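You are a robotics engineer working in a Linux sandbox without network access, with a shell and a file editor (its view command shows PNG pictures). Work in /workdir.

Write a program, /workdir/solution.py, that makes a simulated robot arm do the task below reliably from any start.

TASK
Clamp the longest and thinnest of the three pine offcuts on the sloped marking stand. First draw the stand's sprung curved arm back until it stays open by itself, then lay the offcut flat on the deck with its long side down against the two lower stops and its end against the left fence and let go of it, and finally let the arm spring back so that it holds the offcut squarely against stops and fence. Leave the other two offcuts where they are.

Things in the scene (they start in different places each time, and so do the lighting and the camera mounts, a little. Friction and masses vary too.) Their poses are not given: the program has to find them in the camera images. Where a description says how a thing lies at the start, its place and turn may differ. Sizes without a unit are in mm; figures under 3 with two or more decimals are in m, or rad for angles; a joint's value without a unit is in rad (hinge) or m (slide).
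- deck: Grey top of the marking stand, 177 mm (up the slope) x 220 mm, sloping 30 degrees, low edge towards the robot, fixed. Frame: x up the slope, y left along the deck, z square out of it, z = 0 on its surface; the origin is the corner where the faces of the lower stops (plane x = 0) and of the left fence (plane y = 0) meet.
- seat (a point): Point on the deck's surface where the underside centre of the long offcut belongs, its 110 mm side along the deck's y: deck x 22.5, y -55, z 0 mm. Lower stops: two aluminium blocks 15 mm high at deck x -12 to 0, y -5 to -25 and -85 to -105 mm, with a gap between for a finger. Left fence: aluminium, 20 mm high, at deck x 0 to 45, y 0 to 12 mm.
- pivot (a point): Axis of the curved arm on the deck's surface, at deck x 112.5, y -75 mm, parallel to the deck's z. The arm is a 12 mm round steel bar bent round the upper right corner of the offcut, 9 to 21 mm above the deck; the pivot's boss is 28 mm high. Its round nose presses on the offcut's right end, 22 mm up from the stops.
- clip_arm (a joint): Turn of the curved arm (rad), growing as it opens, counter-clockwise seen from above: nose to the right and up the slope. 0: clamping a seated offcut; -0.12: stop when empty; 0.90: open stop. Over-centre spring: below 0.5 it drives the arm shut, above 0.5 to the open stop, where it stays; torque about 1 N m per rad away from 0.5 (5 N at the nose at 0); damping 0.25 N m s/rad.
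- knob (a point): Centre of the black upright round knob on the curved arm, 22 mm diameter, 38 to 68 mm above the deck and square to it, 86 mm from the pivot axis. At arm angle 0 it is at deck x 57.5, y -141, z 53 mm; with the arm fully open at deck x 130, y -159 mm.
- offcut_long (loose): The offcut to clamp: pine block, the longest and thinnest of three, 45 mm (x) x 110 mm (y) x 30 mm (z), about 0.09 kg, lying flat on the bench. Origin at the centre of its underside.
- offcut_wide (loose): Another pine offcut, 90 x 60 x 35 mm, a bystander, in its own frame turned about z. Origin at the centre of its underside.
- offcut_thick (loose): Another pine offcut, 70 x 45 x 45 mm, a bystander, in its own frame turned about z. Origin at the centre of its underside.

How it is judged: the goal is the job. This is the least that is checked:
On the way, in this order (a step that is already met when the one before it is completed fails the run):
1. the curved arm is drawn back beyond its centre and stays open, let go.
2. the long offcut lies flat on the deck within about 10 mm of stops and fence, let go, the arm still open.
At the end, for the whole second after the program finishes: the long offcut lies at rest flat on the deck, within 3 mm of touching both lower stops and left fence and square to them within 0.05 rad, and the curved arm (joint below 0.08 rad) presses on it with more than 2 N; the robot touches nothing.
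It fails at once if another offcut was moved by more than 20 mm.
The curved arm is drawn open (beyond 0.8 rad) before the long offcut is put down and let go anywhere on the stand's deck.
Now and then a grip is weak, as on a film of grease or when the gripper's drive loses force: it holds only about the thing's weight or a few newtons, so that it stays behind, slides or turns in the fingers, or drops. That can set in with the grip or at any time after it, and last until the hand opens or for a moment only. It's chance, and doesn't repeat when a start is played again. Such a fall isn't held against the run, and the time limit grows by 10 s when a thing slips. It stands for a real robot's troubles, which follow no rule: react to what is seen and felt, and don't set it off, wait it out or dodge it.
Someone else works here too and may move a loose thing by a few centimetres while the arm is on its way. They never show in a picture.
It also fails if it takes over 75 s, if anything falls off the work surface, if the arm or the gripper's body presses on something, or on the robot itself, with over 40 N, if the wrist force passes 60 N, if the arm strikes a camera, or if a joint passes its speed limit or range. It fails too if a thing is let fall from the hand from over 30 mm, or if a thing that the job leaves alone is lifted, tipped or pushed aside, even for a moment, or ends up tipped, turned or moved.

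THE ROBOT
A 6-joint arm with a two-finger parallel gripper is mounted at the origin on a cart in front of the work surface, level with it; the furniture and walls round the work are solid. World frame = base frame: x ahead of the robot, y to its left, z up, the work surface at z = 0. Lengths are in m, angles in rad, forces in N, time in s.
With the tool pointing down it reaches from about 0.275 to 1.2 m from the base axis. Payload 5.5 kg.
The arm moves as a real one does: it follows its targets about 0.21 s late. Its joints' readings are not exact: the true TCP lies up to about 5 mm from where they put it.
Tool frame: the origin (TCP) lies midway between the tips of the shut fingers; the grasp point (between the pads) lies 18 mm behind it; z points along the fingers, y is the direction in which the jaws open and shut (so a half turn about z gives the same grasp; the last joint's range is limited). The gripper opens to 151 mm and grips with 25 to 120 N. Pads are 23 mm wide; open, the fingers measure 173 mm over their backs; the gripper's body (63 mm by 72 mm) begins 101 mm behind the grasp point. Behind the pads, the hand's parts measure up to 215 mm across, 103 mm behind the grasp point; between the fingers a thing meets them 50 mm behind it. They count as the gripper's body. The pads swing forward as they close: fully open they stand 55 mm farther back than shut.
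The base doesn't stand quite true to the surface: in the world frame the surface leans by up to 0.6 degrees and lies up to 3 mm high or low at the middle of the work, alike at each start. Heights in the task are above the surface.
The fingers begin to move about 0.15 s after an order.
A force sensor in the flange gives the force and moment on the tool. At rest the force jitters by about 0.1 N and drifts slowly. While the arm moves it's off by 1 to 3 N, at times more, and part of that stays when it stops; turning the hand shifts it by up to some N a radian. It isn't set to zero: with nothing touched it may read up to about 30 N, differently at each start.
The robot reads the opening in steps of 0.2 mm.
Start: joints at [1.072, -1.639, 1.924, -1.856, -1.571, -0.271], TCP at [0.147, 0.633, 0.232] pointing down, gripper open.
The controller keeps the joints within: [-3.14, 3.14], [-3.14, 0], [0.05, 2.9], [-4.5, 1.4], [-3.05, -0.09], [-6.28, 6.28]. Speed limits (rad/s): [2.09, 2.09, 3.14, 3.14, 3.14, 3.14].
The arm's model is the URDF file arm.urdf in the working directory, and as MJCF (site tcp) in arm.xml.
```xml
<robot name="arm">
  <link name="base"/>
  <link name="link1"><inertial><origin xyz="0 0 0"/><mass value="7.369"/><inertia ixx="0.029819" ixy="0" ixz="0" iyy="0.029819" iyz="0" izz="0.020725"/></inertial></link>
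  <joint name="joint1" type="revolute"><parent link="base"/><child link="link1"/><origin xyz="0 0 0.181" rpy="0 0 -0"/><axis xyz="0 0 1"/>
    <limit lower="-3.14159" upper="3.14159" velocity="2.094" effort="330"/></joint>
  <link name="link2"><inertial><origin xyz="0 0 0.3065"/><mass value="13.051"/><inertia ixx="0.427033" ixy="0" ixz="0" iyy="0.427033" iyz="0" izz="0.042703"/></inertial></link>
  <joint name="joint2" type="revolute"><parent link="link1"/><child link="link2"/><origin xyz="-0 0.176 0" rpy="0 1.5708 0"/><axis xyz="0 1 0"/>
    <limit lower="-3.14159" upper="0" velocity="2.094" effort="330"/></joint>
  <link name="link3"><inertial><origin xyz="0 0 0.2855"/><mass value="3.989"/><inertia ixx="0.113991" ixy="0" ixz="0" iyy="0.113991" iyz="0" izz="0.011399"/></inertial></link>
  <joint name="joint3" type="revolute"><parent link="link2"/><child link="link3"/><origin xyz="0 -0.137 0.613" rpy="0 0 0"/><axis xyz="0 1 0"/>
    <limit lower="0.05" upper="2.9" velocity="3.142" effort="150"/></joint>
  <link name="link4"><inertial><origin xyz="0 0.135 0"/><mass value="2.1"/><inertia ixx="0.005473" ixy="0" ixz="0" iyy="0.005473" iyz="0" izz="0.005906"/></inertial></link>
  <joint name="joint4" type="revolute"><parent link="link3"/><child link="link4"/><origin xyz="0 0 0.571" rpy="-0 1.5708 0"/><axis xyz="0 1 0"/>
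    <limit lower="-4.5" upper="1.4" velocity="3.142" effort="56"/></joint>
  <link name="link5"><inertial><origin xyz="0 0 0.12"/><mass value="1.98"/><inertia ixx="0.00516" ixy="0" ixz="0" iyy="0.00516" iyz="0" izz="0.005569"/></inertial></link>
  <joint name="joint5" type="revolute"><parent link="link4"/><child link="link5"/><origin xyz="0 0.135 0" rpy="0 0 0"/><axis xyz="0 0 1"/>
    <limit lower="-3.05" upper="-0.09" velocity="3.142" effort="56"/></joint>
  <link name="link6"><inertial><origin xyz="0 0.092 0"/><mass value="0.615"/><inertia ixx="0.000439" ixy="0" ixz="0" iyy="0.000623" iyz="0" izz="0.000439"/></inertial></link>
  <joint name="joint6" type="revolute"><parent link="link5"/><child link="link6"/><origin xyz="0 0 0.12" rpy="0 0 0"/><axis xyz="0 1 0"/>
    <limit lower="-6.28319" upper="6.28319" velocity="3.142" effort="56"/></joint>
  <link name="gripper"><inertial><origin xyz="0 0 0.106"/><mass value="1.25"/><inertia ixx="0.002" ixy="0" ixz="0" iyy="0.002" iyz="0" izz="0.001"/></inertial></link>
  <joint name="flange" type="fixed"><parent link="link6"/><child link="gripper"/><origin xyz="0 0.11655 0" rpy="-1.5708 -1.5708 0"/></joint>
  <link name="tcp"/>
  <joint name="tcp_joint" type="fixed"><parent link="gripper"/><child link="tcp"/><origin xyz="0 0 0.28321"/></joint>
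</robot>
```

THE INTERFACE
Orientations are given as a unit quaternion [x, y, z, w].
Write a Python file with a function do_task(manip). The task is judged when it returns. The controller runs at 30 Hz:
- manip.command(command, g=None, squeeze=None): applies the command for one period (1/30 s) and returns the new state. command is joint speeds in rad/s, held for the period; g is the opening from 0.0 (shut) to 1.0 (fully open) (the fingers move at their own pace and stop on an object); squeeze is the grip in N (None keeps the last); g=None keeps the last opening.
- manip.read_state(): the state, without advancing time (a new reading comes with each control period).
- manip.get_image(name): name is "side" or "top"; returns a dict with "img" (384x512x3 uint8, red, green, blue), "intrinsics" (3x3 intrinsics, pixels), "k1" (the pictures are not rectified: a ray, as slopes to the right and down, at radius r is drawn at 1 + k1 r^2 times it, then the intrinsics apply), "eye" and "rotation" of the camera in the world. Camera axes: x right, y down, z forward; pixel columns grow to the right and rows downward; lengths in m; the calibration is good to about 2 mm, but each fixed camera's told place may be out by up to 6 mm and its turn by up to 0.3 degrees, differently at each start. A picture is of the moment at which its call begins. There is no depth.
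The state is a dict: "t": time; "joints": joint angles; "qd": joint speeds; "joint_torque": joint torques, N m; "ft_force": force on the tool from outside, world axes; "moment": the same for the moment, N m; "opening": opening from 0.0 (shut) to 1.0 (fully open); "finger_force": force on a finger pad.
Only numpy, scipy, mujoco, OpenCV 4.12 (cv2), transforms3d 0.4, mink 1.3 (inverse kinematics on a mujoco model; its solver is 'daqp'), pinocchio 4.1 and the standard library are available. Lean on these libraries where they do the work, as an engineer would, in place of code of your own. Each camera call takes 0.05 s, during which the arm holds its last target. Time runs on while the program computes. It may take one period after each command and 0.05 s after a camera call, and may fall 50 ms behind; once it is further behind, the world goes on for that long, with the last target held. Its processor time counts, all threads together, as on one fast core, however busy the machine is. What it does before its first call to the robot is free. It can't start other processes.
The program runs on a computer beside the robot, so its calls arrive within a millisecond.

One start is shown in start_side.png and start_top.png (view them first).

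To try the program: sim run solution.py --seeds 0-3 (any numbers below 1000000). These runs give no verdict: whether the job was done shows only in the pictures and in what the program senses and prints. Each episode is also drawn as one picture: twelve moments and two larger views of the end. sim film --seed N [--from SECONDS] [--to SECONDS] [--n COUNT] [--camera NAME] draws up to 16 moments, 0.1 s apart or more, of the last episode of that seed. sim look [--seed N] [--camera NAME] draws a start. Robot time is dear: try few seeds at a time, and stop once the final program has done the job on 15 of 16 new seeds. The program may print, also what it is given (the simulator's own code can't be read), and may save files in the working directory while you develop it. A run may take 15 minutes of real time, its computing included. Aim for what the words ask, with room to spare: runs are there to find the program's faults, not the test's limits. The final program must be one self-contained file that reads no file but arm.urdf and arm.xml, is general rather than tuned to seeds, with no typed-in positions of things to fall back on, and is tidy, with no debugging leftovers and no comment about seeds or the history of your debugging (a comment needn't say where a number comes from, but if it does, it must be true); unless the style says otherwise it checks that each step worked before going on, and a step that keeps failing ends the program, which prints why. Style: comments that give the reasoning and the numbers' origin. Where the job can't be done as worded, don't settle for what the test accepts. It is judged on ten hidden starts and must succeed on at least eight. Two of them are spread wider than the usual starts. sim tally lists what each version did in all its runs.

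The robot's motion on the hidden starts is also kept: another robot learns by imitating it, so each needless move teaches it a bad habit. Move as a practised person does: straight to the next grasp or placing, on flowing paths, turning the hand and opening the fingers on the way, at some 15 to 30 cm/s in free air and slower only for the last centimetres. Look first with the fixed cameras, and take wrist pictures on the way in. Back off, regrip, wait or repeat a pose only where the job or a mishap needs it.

View /workdir/start_side.png

View /workdir/start_top.png

```bash
cd /workdir; ls -la; cat arm.xml; sim --help; sim run --help; sim look --help; sim film --help; nproc
```

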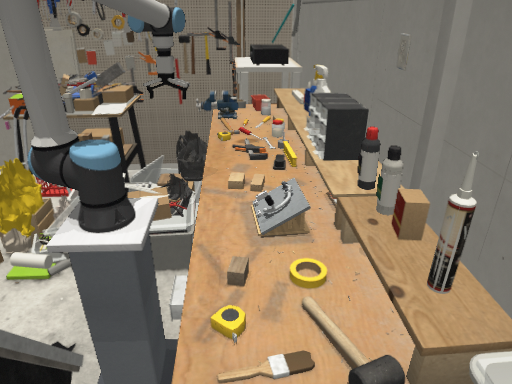

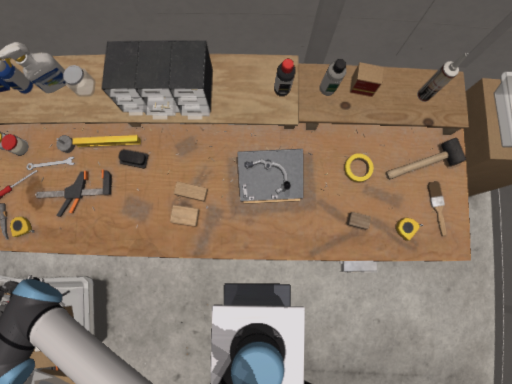

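```text
total 532
drwxr-xr-x  3 agent agent   4096 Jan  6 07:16 .
drwxr-xr-x 23 root  root    4096 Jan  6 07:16 ..
-rw-r--r--  1 agent agent   2863 Jan  1  1970 arm.urdf
-rw-r--r--  1 agent agent   1917 Jan  1  1970 arm.xml
drwxr-xr-x  2 agent agent   4096 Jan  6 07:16 pics
-rw-r--r--  1 agent agent 286769 Jan  1  1970 start_side.png
-rw-r--r--  1 agent agent 229930 Jan  1  1970 start_top.png
<mujoco model="arm">
  <compiler angle="radian" eulerseq="XYZ"/>
  <worldbody>
    <body name="link1" pos="0 0 0.181" euler="0 0 -0">
      <joint name="joint1" axis="0 0 1" range="-3.14159 3.14159" armature="7.42"/>
      <inertial pos="0 0 0" mass="7.369" fullinertia="0.029819 0.029819 0.020725 0 0 0"/>
      <body name="link2" pos="-0 0.176 0" euler="0 1.5708 0">
        <joint name="joint2" axis="0 1 0" range="-3.14159 0" armature="7.43"/>
        <inertial pos="0 0 0.3065" mass="13.051" fullinertia="0.427033 0.427033 0.042703 0 0 0"/>
        <body name="link3" pos="0 -0.137 0.613" euler="0 0 0">
          <joint name="joint3" axis="0 1 0" range="0.05 2.9" armature="2.79"/>
          <inertial pos="0 0 0.2855" mass="3.989" fullinertia="0.113991 0.113991 0.011399 0 0 0"/>
          <body name="link4" pos="0 0 0.571" euler="-0 1.5708 0">
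            <joint name="joint4" axis="0 1 0" range="-4.5 1.4" armature="0.85"/>
            <inertial pos="0 0.135 0" mass="2.1" fullinertia="0.005473 0.005473 0.005906 0 0 0"/>
            <body name="link5" pos="0 0.135 0" euler="0 0 0">
              <joint name="joint5" axis="0 0 1" range="-3.05 -0.09" armature="0.842"/>
              <inertial pos="0 0 0.12" mass="1.98" fullinertia="0.00516 0.00516 0.005569 0 0 0"/>
              <body name="link6" pos="0 0 0.12" euler="0 0 0">
                <joint name="joint6" axis="0 1 0" range="-6.28319 6.28319" armature="0.833"/>
                <inertial pos="0 0.092 0" mass="0.615" fullinertia="0.000439 0.000623 0.000439 0 0 0"/>
                <body name="gripper" pos="0 0.11655 0" euler="-1.5708 -1.5708 0">
                  <inertial pos="0 0 0.106" mass="1.25" diaginertia="0.002 0.002 0.001"/>
                  <site name="tcp" pos="0 0 0.28321"/>
                </body>
              </body>
            </body>
          </body>
        </body>
      </body>
    </body>
  </worldbody>
</mujoco>usage: sim [-h] {run,look,film,tally} ...

positional arguments:
  {run,look,film,tally}

options:
  -h, --help            show this help message and exit
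usage: sim run [-h] [--seeds SEEDS] [--film] program

positional arguments:
  program

options:
  -h, --help     show this help message and exit
  --seeds SEEDS
  --film
usage: sim look [-h] [--seed SEED] [--camera CAMERA]

options:
  -h, --help       show this help message and exit
  --seed SEED
  --camera CAMERA
usage: sim film [-h] [--seed SEED] [--from START] [--to STOP] [--n N]
                [--camera CAMERA]

options:
  -h, --help       show this help message and exit
  --seed SEED
  --from START
  --to STOP
  --n N
  --camera CAMERA
4
```

```bash
cd /workdir; mkdir -p data; cat > cap.py <<'E'
import numpy as np, pickle, time, os
def do_task(manip):
    s=manip.read_state(); print(s)
    d={n:[manip.get_image(n) for _ in range(2)] for n in ('top','side')}
    for n in d: print({k:v for k,v in d[n][0].items() if k!='img'})
    k=len(os.listdir('/workdir/data'))
    pickle.dump(d,open('/workdir/data/%s.pkl'%('%.6f'%d['top'][0]['eye'][0]),'wb'))
E
time sim run cap.py --seeds 0-1; ls data pics; sim look --seed 3; sim tally
```

```bash
cd /workdir; python3 -c "
import cv2,numpy as np
a=cv2.imread('start_top.png');b=cv2.imread('start_side.png');print(a.shape)
cv2.imwrite('z.png',np.vstack([cv2.resize(a[135:245,160:380],None,fx=6,fy=6,interpolation=cv2.INTER_CUBIC),cv2.resize(b[160:295,160:380],None,fx=6,fy=6,interpolation=cv2.INTER_CUBIC)]))"
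```

View /workdir/z.png

```text
seed 0: ran (1.5 s)
  peaks (forces smoothed over 0.04 s; joint_speed as a share of its limit): {'wrist_N': 0.06, 'joint_speed': 0.0}
  printed:
    {'t': 0.0, 'joints': array([ 1.07199815, -1.63870064,  1.9242032 , -1.85629947, -1.57079925,
           -0.27100431]), 'qd': array([ 8.60570018e-04, -7.58812182e-04, -9.56787663e-04, -2.50801275e-04,
           -1.81795897e-03,  9.62928943e-05]), 'joint_torque': array([-2.20512547e-01, -4.02768387e+01, -4.71206980e+01, -4.54443075e+00,
           -1.78666409e-02,  1.19058204e-02]), 'ft_force': array([ 2.64187605,  4.27981014, -7.11778464]), 'moment': array([ 0.11373779, -0.15175166, -0.04841826]), 'finger_force': 0.0, 'opening': 1.0001923076923076}
    {'intrinsics': array([[402.99408649,   0.        , 257.68875139],
           [  0.        , 402.99408649, 193.2927428 ],
           [  0.        ,   0.        ,   1.        ]]), 'k1': -0.13788955593095514, 'eye': array([0.36519463, 0.02319701, 1.39245547]), 'rotation': array([ 0.70637844, -0.70450645,  0.04849122, -0.04846394])}
    {'intrinsics': array([[377.74032986,   0.        , 255.33790187],
           [  0.        , 377.74032986, 191.49160589],
           [  0.        ,   0.        ,   1.        ]]), 'k1': -0.06152417518461302, 'eye': array([ 0.41713079, -1.17416101,  0.66098129]), 'rotation': array([ 0.84540918, -0.05162293,  0.01699151, -0.53134705])}
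seed 1: ran (1.5 s)
  peaks (forces smoothed over 0.04 s; joint_speed as a share of its limit): {'wrist_N': 0.06, 'joint_speed': 0.0}
  printed:
    {'t': 0.0, 'joints': array([ 1.0720002 , -1.63869876,  1.92420035, -1.8563015 , -1.57079867,
           -0.27099891]), 'qd': array([ 2.22993416e-04, -3.09365144e-04, -8.20803565e-04,  9.45496453e-05,
           -4.37823036e-05,  9.00768149e-04]), 'joint_torque': array([-2.13958868e-01, -4.03164688e+01, -4.71057403e+01, -4.53994260e+00,
            1.55294451e-02,  2.79605398e-02]), 'ft_force': array([ 0.41690153, -4.6489423 , -1.85076583]), 'moment': array([-0.04528227,  0.01682191, -0.04194565]), 'finger_force': 0.0, 'opening': 1.0001923076923076}
    {'intrinsics': array([[402.99408649,   0.        , 257.68875139],
           [  0.        , 402.99408649, 193.2927428 ],
           [  0.        ,   0.        ,   1.        ]]), 'k1': -0.13788955593095514, 'eye': array([0.36494803, 0.0125146 , 1.38795344]), 'rotation': array([-0.69923684,  0.71266726, -0.04112698,  0.03849391])}
    {'intrinsics': array([[377.74032986,   0.        , 255.33790187],
           [  0.        , 377.74032986, 191.49160589],
           [  0.        ,   0.        ,   1.        ]]), 'k1': -0.06152417518461302, 'eye': array([ 0.43483082, -1.16921159,  0.68410325]), 'rotation': array([ 0.85472421, -0.04164627,  0.01626991, -0.51715318])}
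2 run
data:
0.364948.pkl
0.365195.pkl

pics:
picture: /workdir/pics/look_1.png
version 1, cap.py: 2 runs, on seeds 0-1; peak wrist force 0 N, highest fall 0 mm, largest shift of a thing to be left alone 0 mm
The program as it stands hasn't run.

real	0m14.655s
user	0m0.035s
sys	0m0.009s
```

```text
(384, 512, 3)
```

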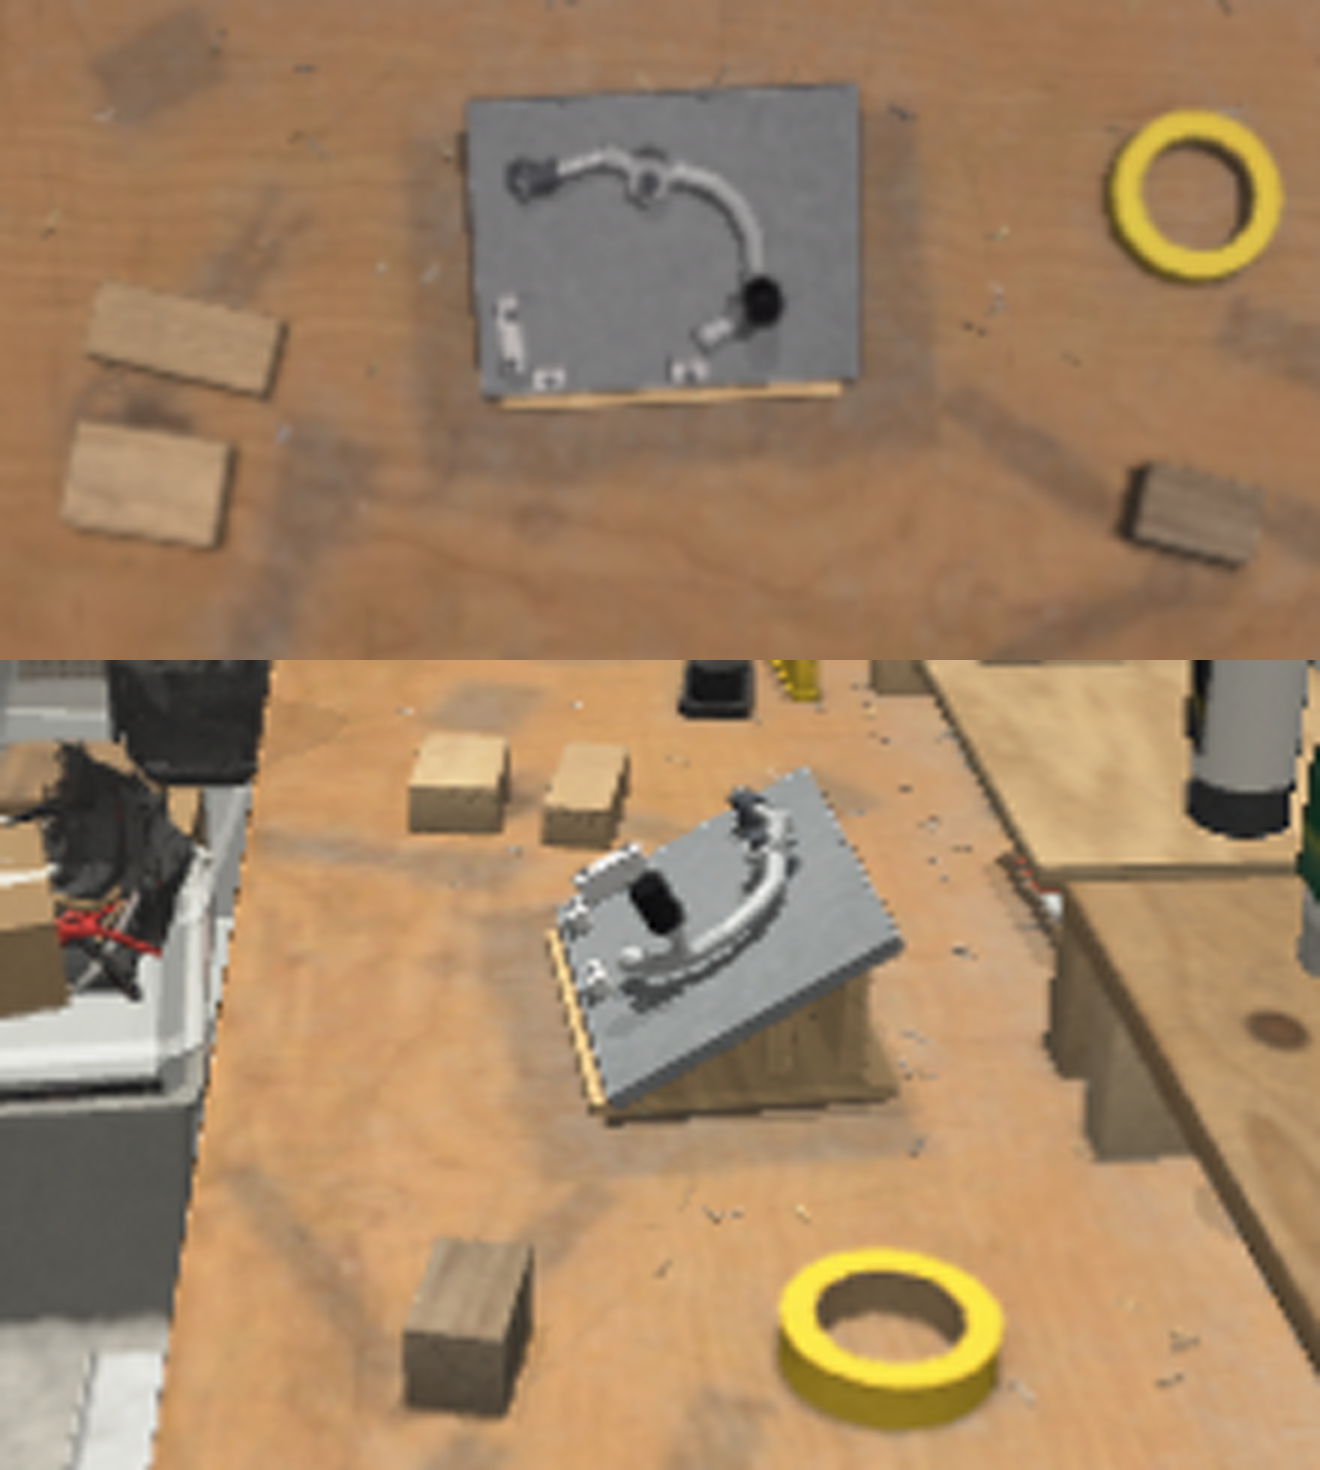

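```bash
cd /workdir; rm data/*; cat > cap.py <<'E'
import numpy as np, pickle
def do_task(manip):
    d={n:[manip.get_image(n) for _ in range(2)] for n in ('top','side')}
    f='%.6f'%d['top'][0]['eye'][0]; print('FILE',f)
    pickle.dump(d,open('/workdir/data/%s.pkl'%f,'wb'))
E
sim run cap.py --seeds 0-19 > cap.log; python3 - <<'E'
import re,os,pickle,cv2,numpy as np
fs=re.findall(r'FILE (\S+)',open('cap.log').read())
for i,f in enumerate(fs): os.rename(f'data/{f}.pkl',f'data/s{i}.pkl')
T=[];S=[]
for i in range(20):
    d=pickle.load(open(f'data/s{i}.pkl','rb'))
    T.append(d['top'][0]['img'][110:280,110:430,::-1]);S.append(d['side'][0]['img'][140:330,150:390,::-1])
print(np.std(d['top'][0]['img'].astype(float)-d['top'][1]['img']))
g=lambda L,n:np.vstack([np.hstack(L[i:i+n]) for i in range(0,20,n)])
cv2.imwrite('t.png',cv2.resize(g(T,4),None,fx=1.5,fy=1.5,interpolation=cv2.INTER_CUBIC));cv2.imwrite('s.png',cv2.resize(g(S,5),None,fx=1.5,fy=1.5,interpolation=cv2.INTER_CUBIC))
E
```

View /workdir/t.png

View /workdir/s.png

View /workdir/pics/look_1.png

```text
0.5965586147879132
```

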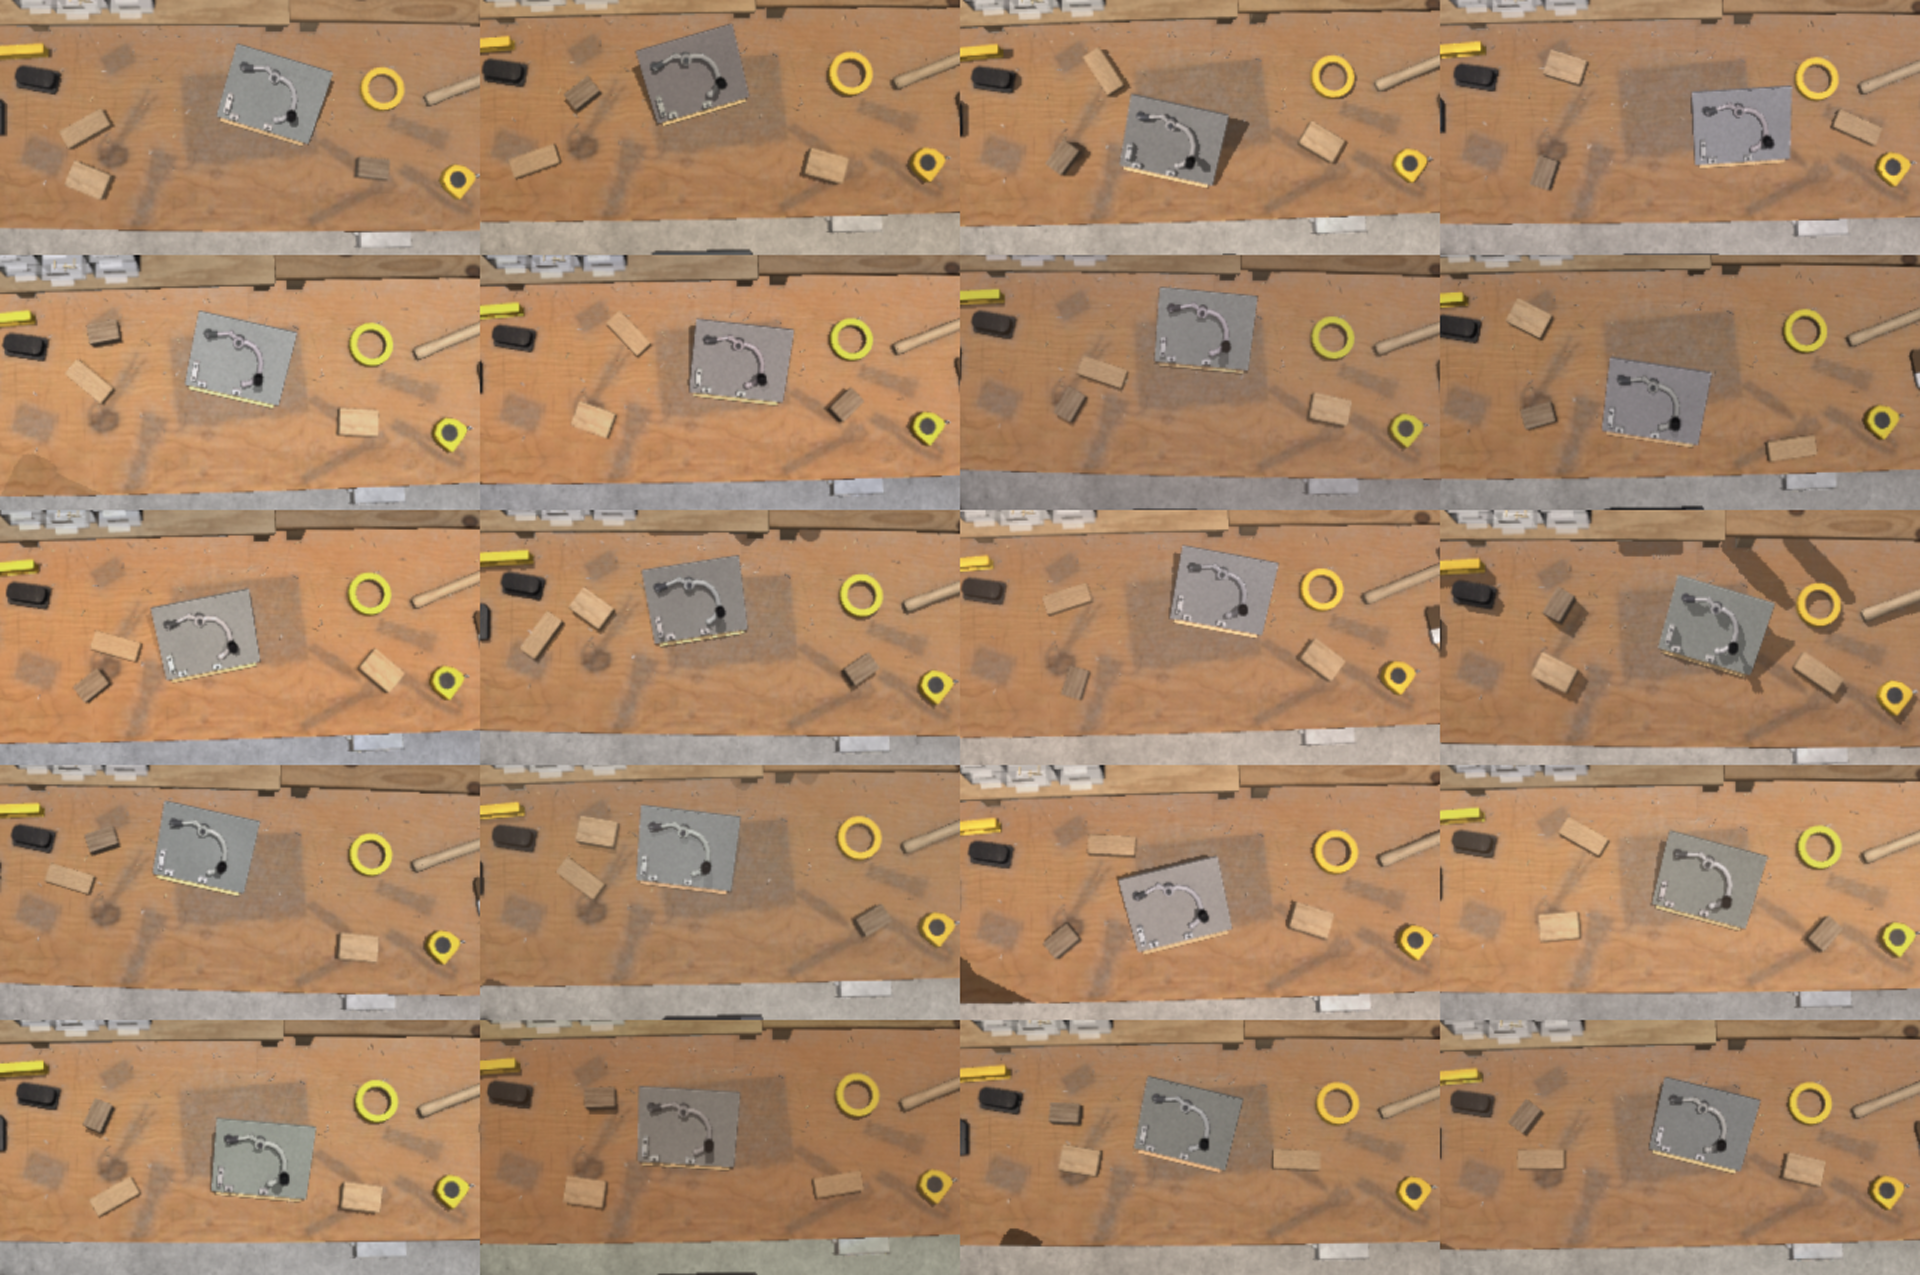

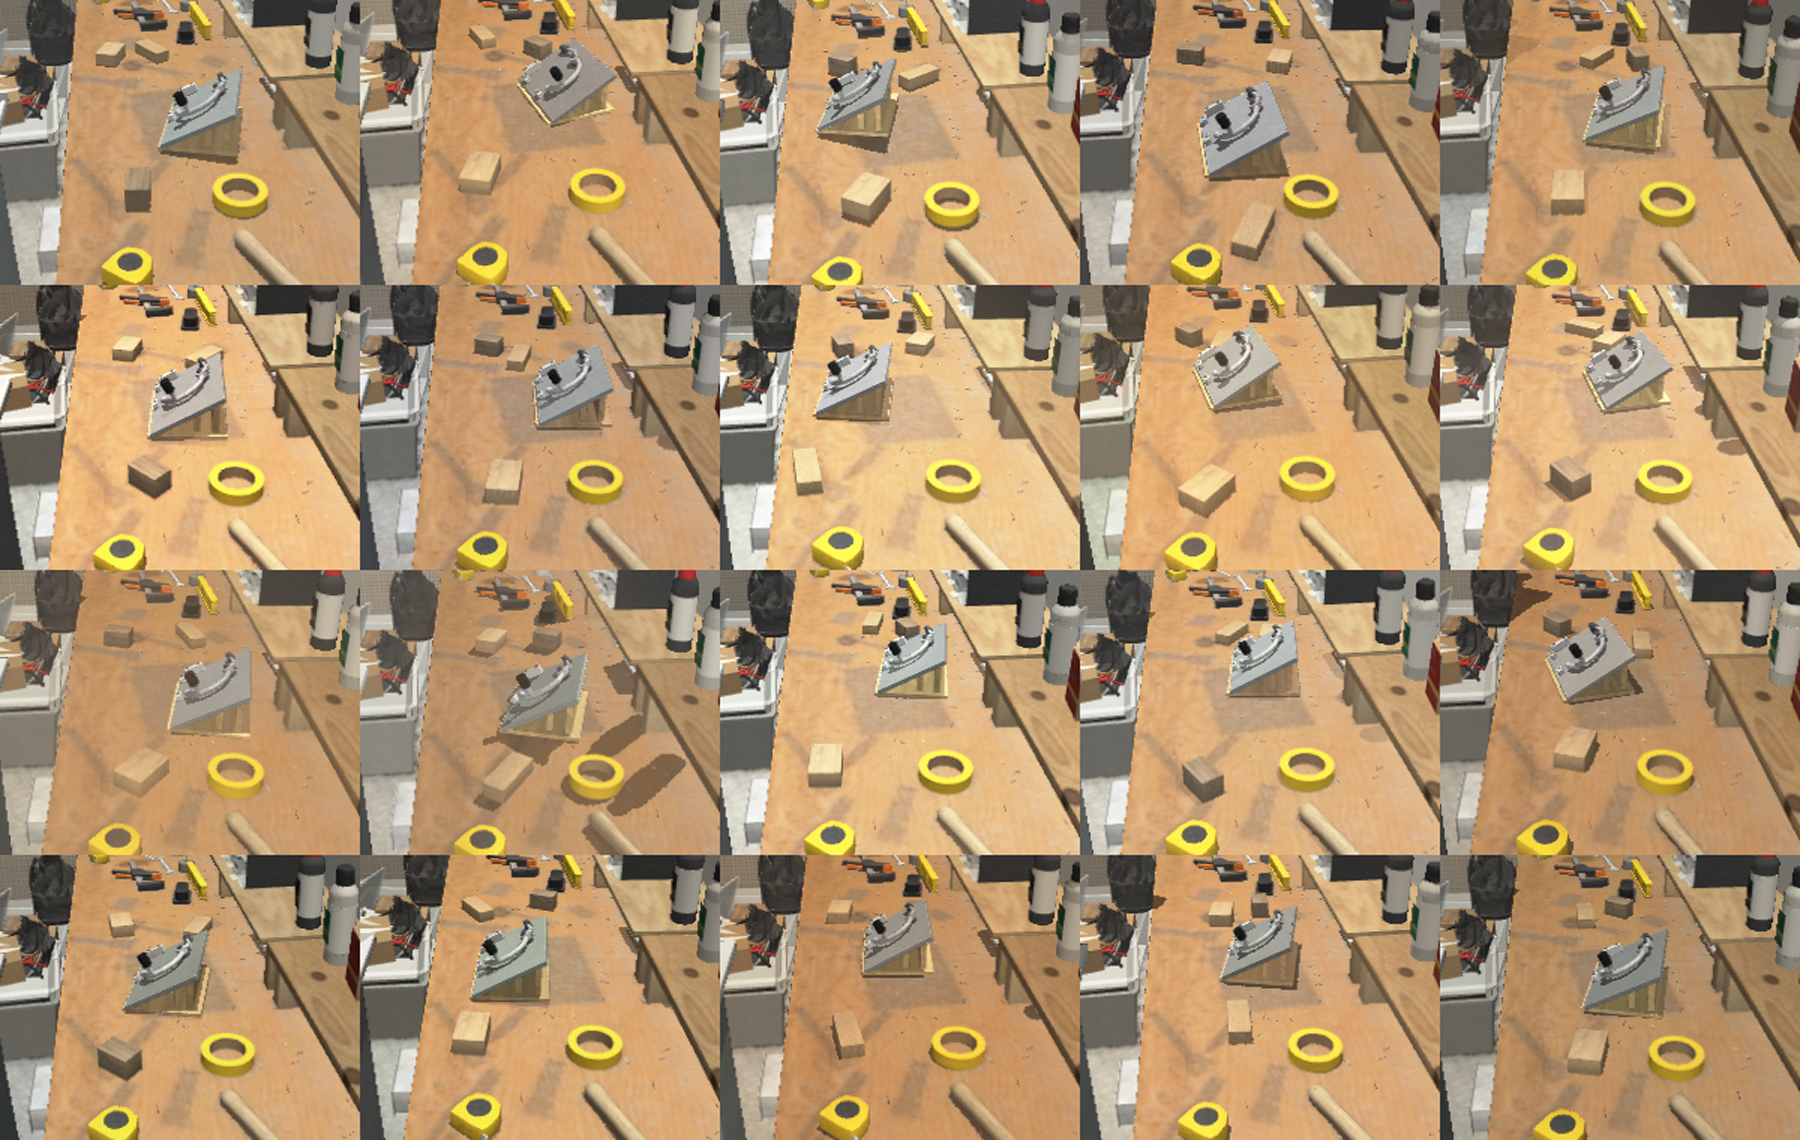

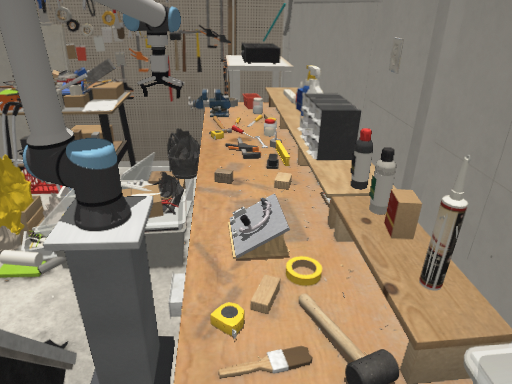

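```bash
cd /workdir; cat > v.py <<'E'
import pickle,cv2,numpy as np
R=[]
for i in (1,7,11,13,17,18):
    d=pickle.load(open(f'data/s{i}.pkl','rb'))
    im=d['top'][0]['img'][130:260,130:400].astype(np.float32)+1
    L=np.log(im); 
    def n(a,s): return np.repeat(np.clip(128+(a-np.median(a))*s,0,255)[...,None],3,2)
    R.append(np.hstack([im[...,::-1],n(L[...,1]-L[...,0],900),n(L[...,2]-L[...,1],600),n(L[...,1],400)]))
cv2.imwrite('z.png',cv2.resize(np.vstack(R),None,fx=1.8,fy=1.8,interpolation=cv2.INTER_CUBIC))
E
python3 v.py
```

View /workdir/z.png

```text
[ WARN:0@0.832] global loadsave.cpp:1063 imwrite_ Unsupported depth image for selected encoder is fallbacked to CV_8U.
```

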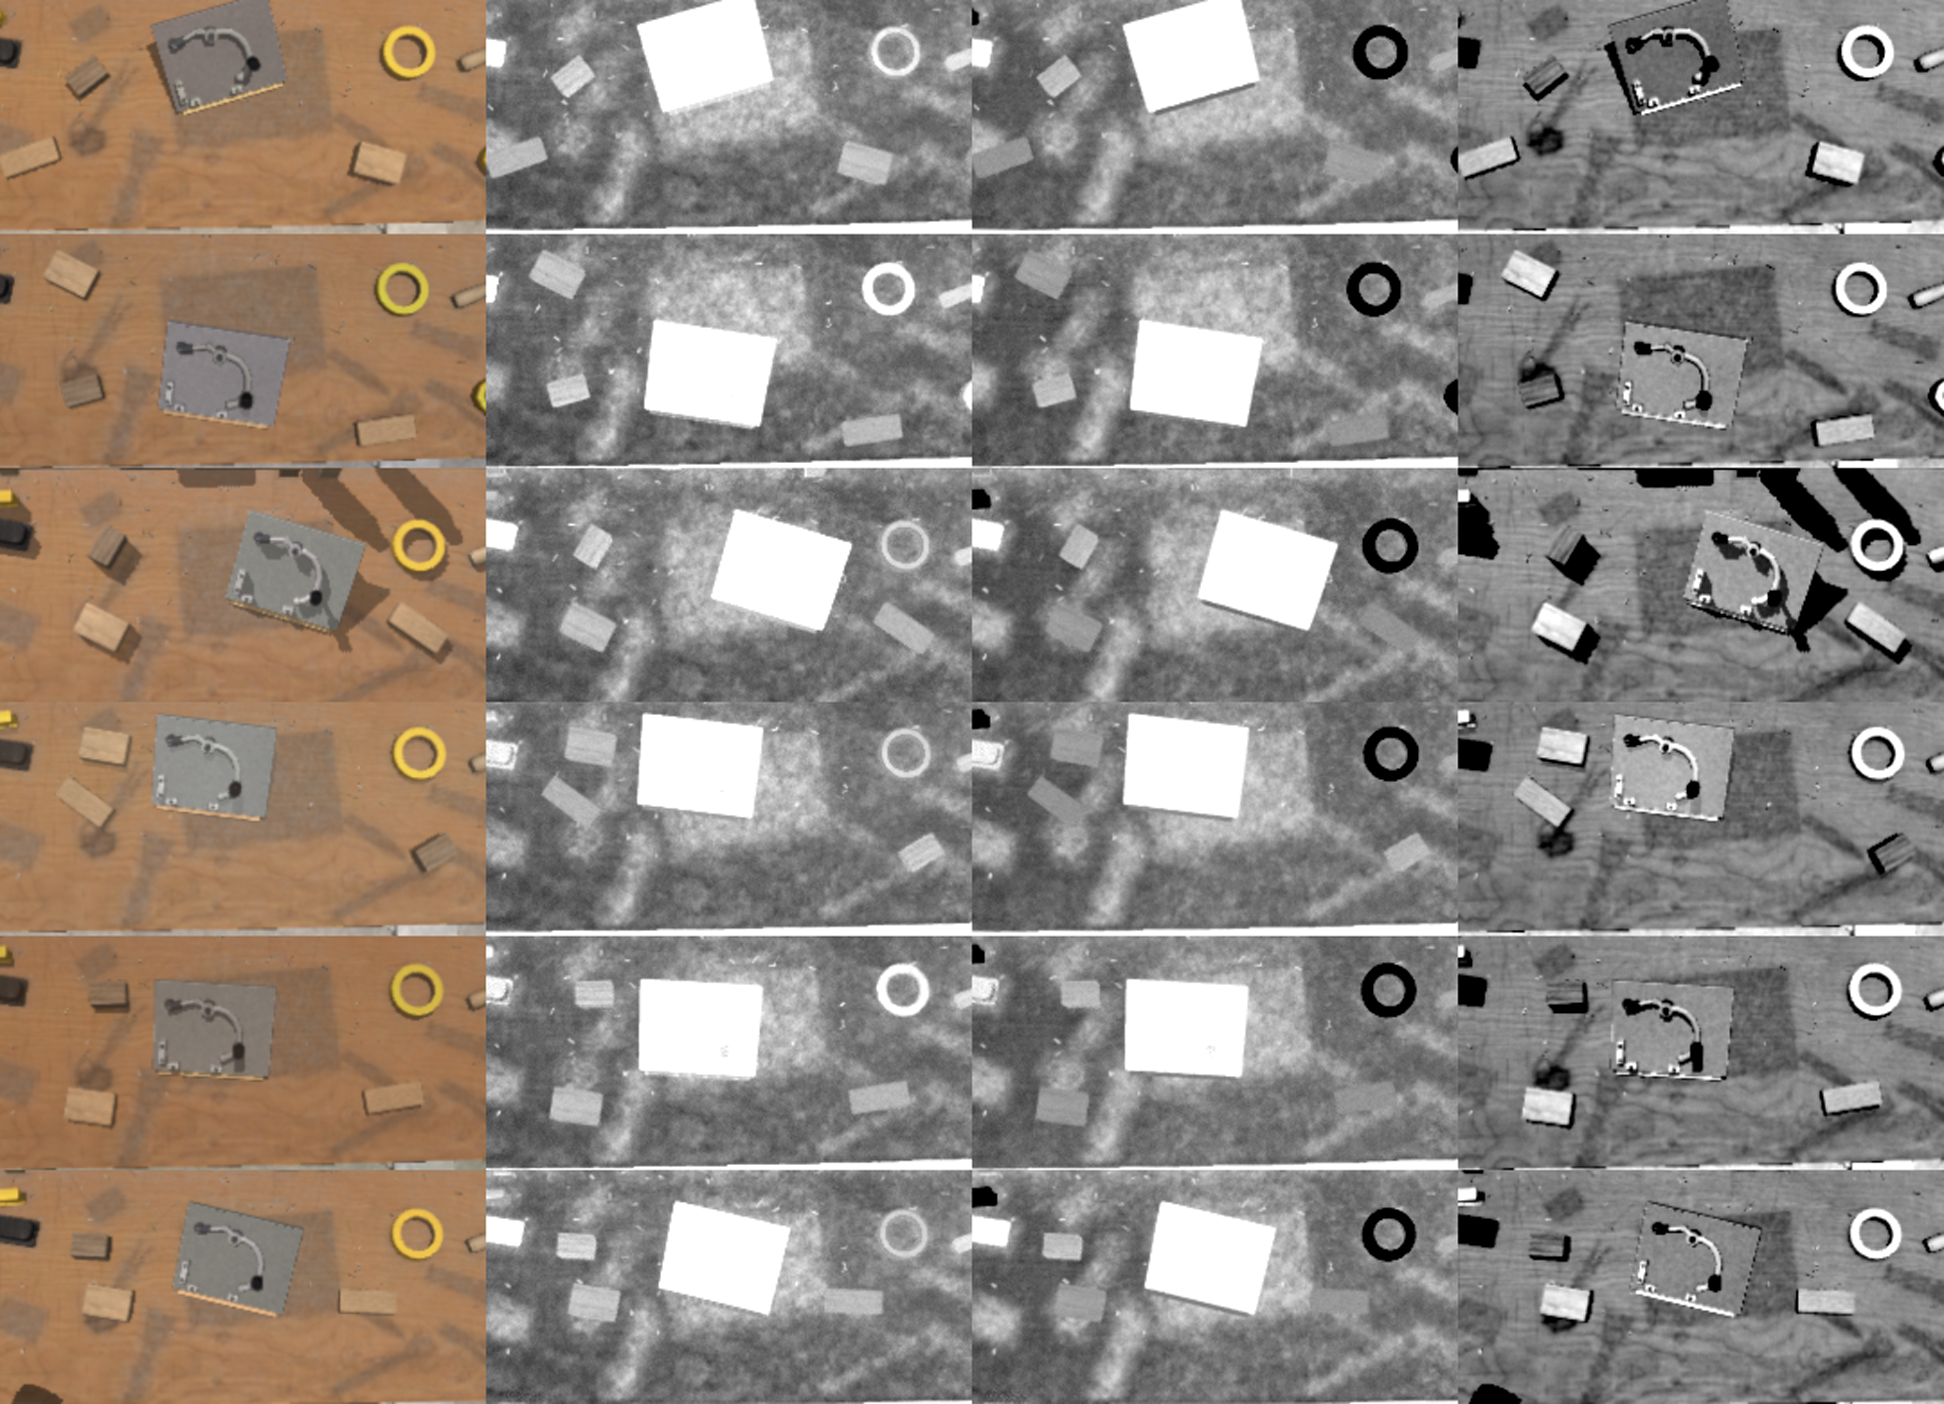

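```bash
cd /workdir; cat > v.py <<'E'
import pickle,cv2,numpy as np
R=[]
for i in (1,7,11,12,17,5):
    d=pickle.load(open(f'data/s{i}.pkl','rb'))
    row=[]
    for nm,sl in(('top',np.s_[130:270,130:400]),('side',np.s_[160:300,190:340])):
        im=d[nm][0]['img'][sl].astype(np.float32)+1
        L=np.log(im); u=L[...,1]-L[...,0]; v=L[...,2]-L[...,1]
        def n(a,s): return np.repeat(np.clip(100+(a-np.median(a))*s,0,255)[...,None],3,2)
        print(i,nm,np.median(u),np.median(v),np.median(im,(0,1)))
        row+=[im[...,::-1],n(u-0.7*v,1500)]+([n(u+v,250)] if nm=='side' else [])
    R.append(np.hstack(row))
cv2.imwrite('z.png',cv2.resize(np.vstack(R),None,fx=1.9,fy=1.9,interpolation=cv2.INTER_CUBIC).clip(0,255).astype(np.uint8))
E
python3 v.py
```

View /workdir/z.png

```text
1 top -0.28013515 -0.3334918 [170. 126.  90.]
1 side -0.25572014 -0.35839748 [204. 154. 108.]
7 top -0.26298952 -0.2931614 [158. 122.  89.]
7 side -0.17395306 -0.31471062 [236. 197. 141.]
11 top -0.26870632 -0.2902298 [164. 125.  93.]
11 side -0.22595644 -0.3153844 [184. 145. 105.]
12 top -0.25545168 -0.28768206 [177. 137. 101.]
12 side -0.19597387 -0.31994295 [227. 184. 132.]
17 top -0.30147552 -0.33821297 [156. 116.  81.]
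17 side -0.285882 -0.38161373 [194. 144.  97.]
5 top -0.29277086 -0.32312918 [191. 143. 102.]
5 side -0.22428608 -0.36641264 [237. 188. 128.]
```

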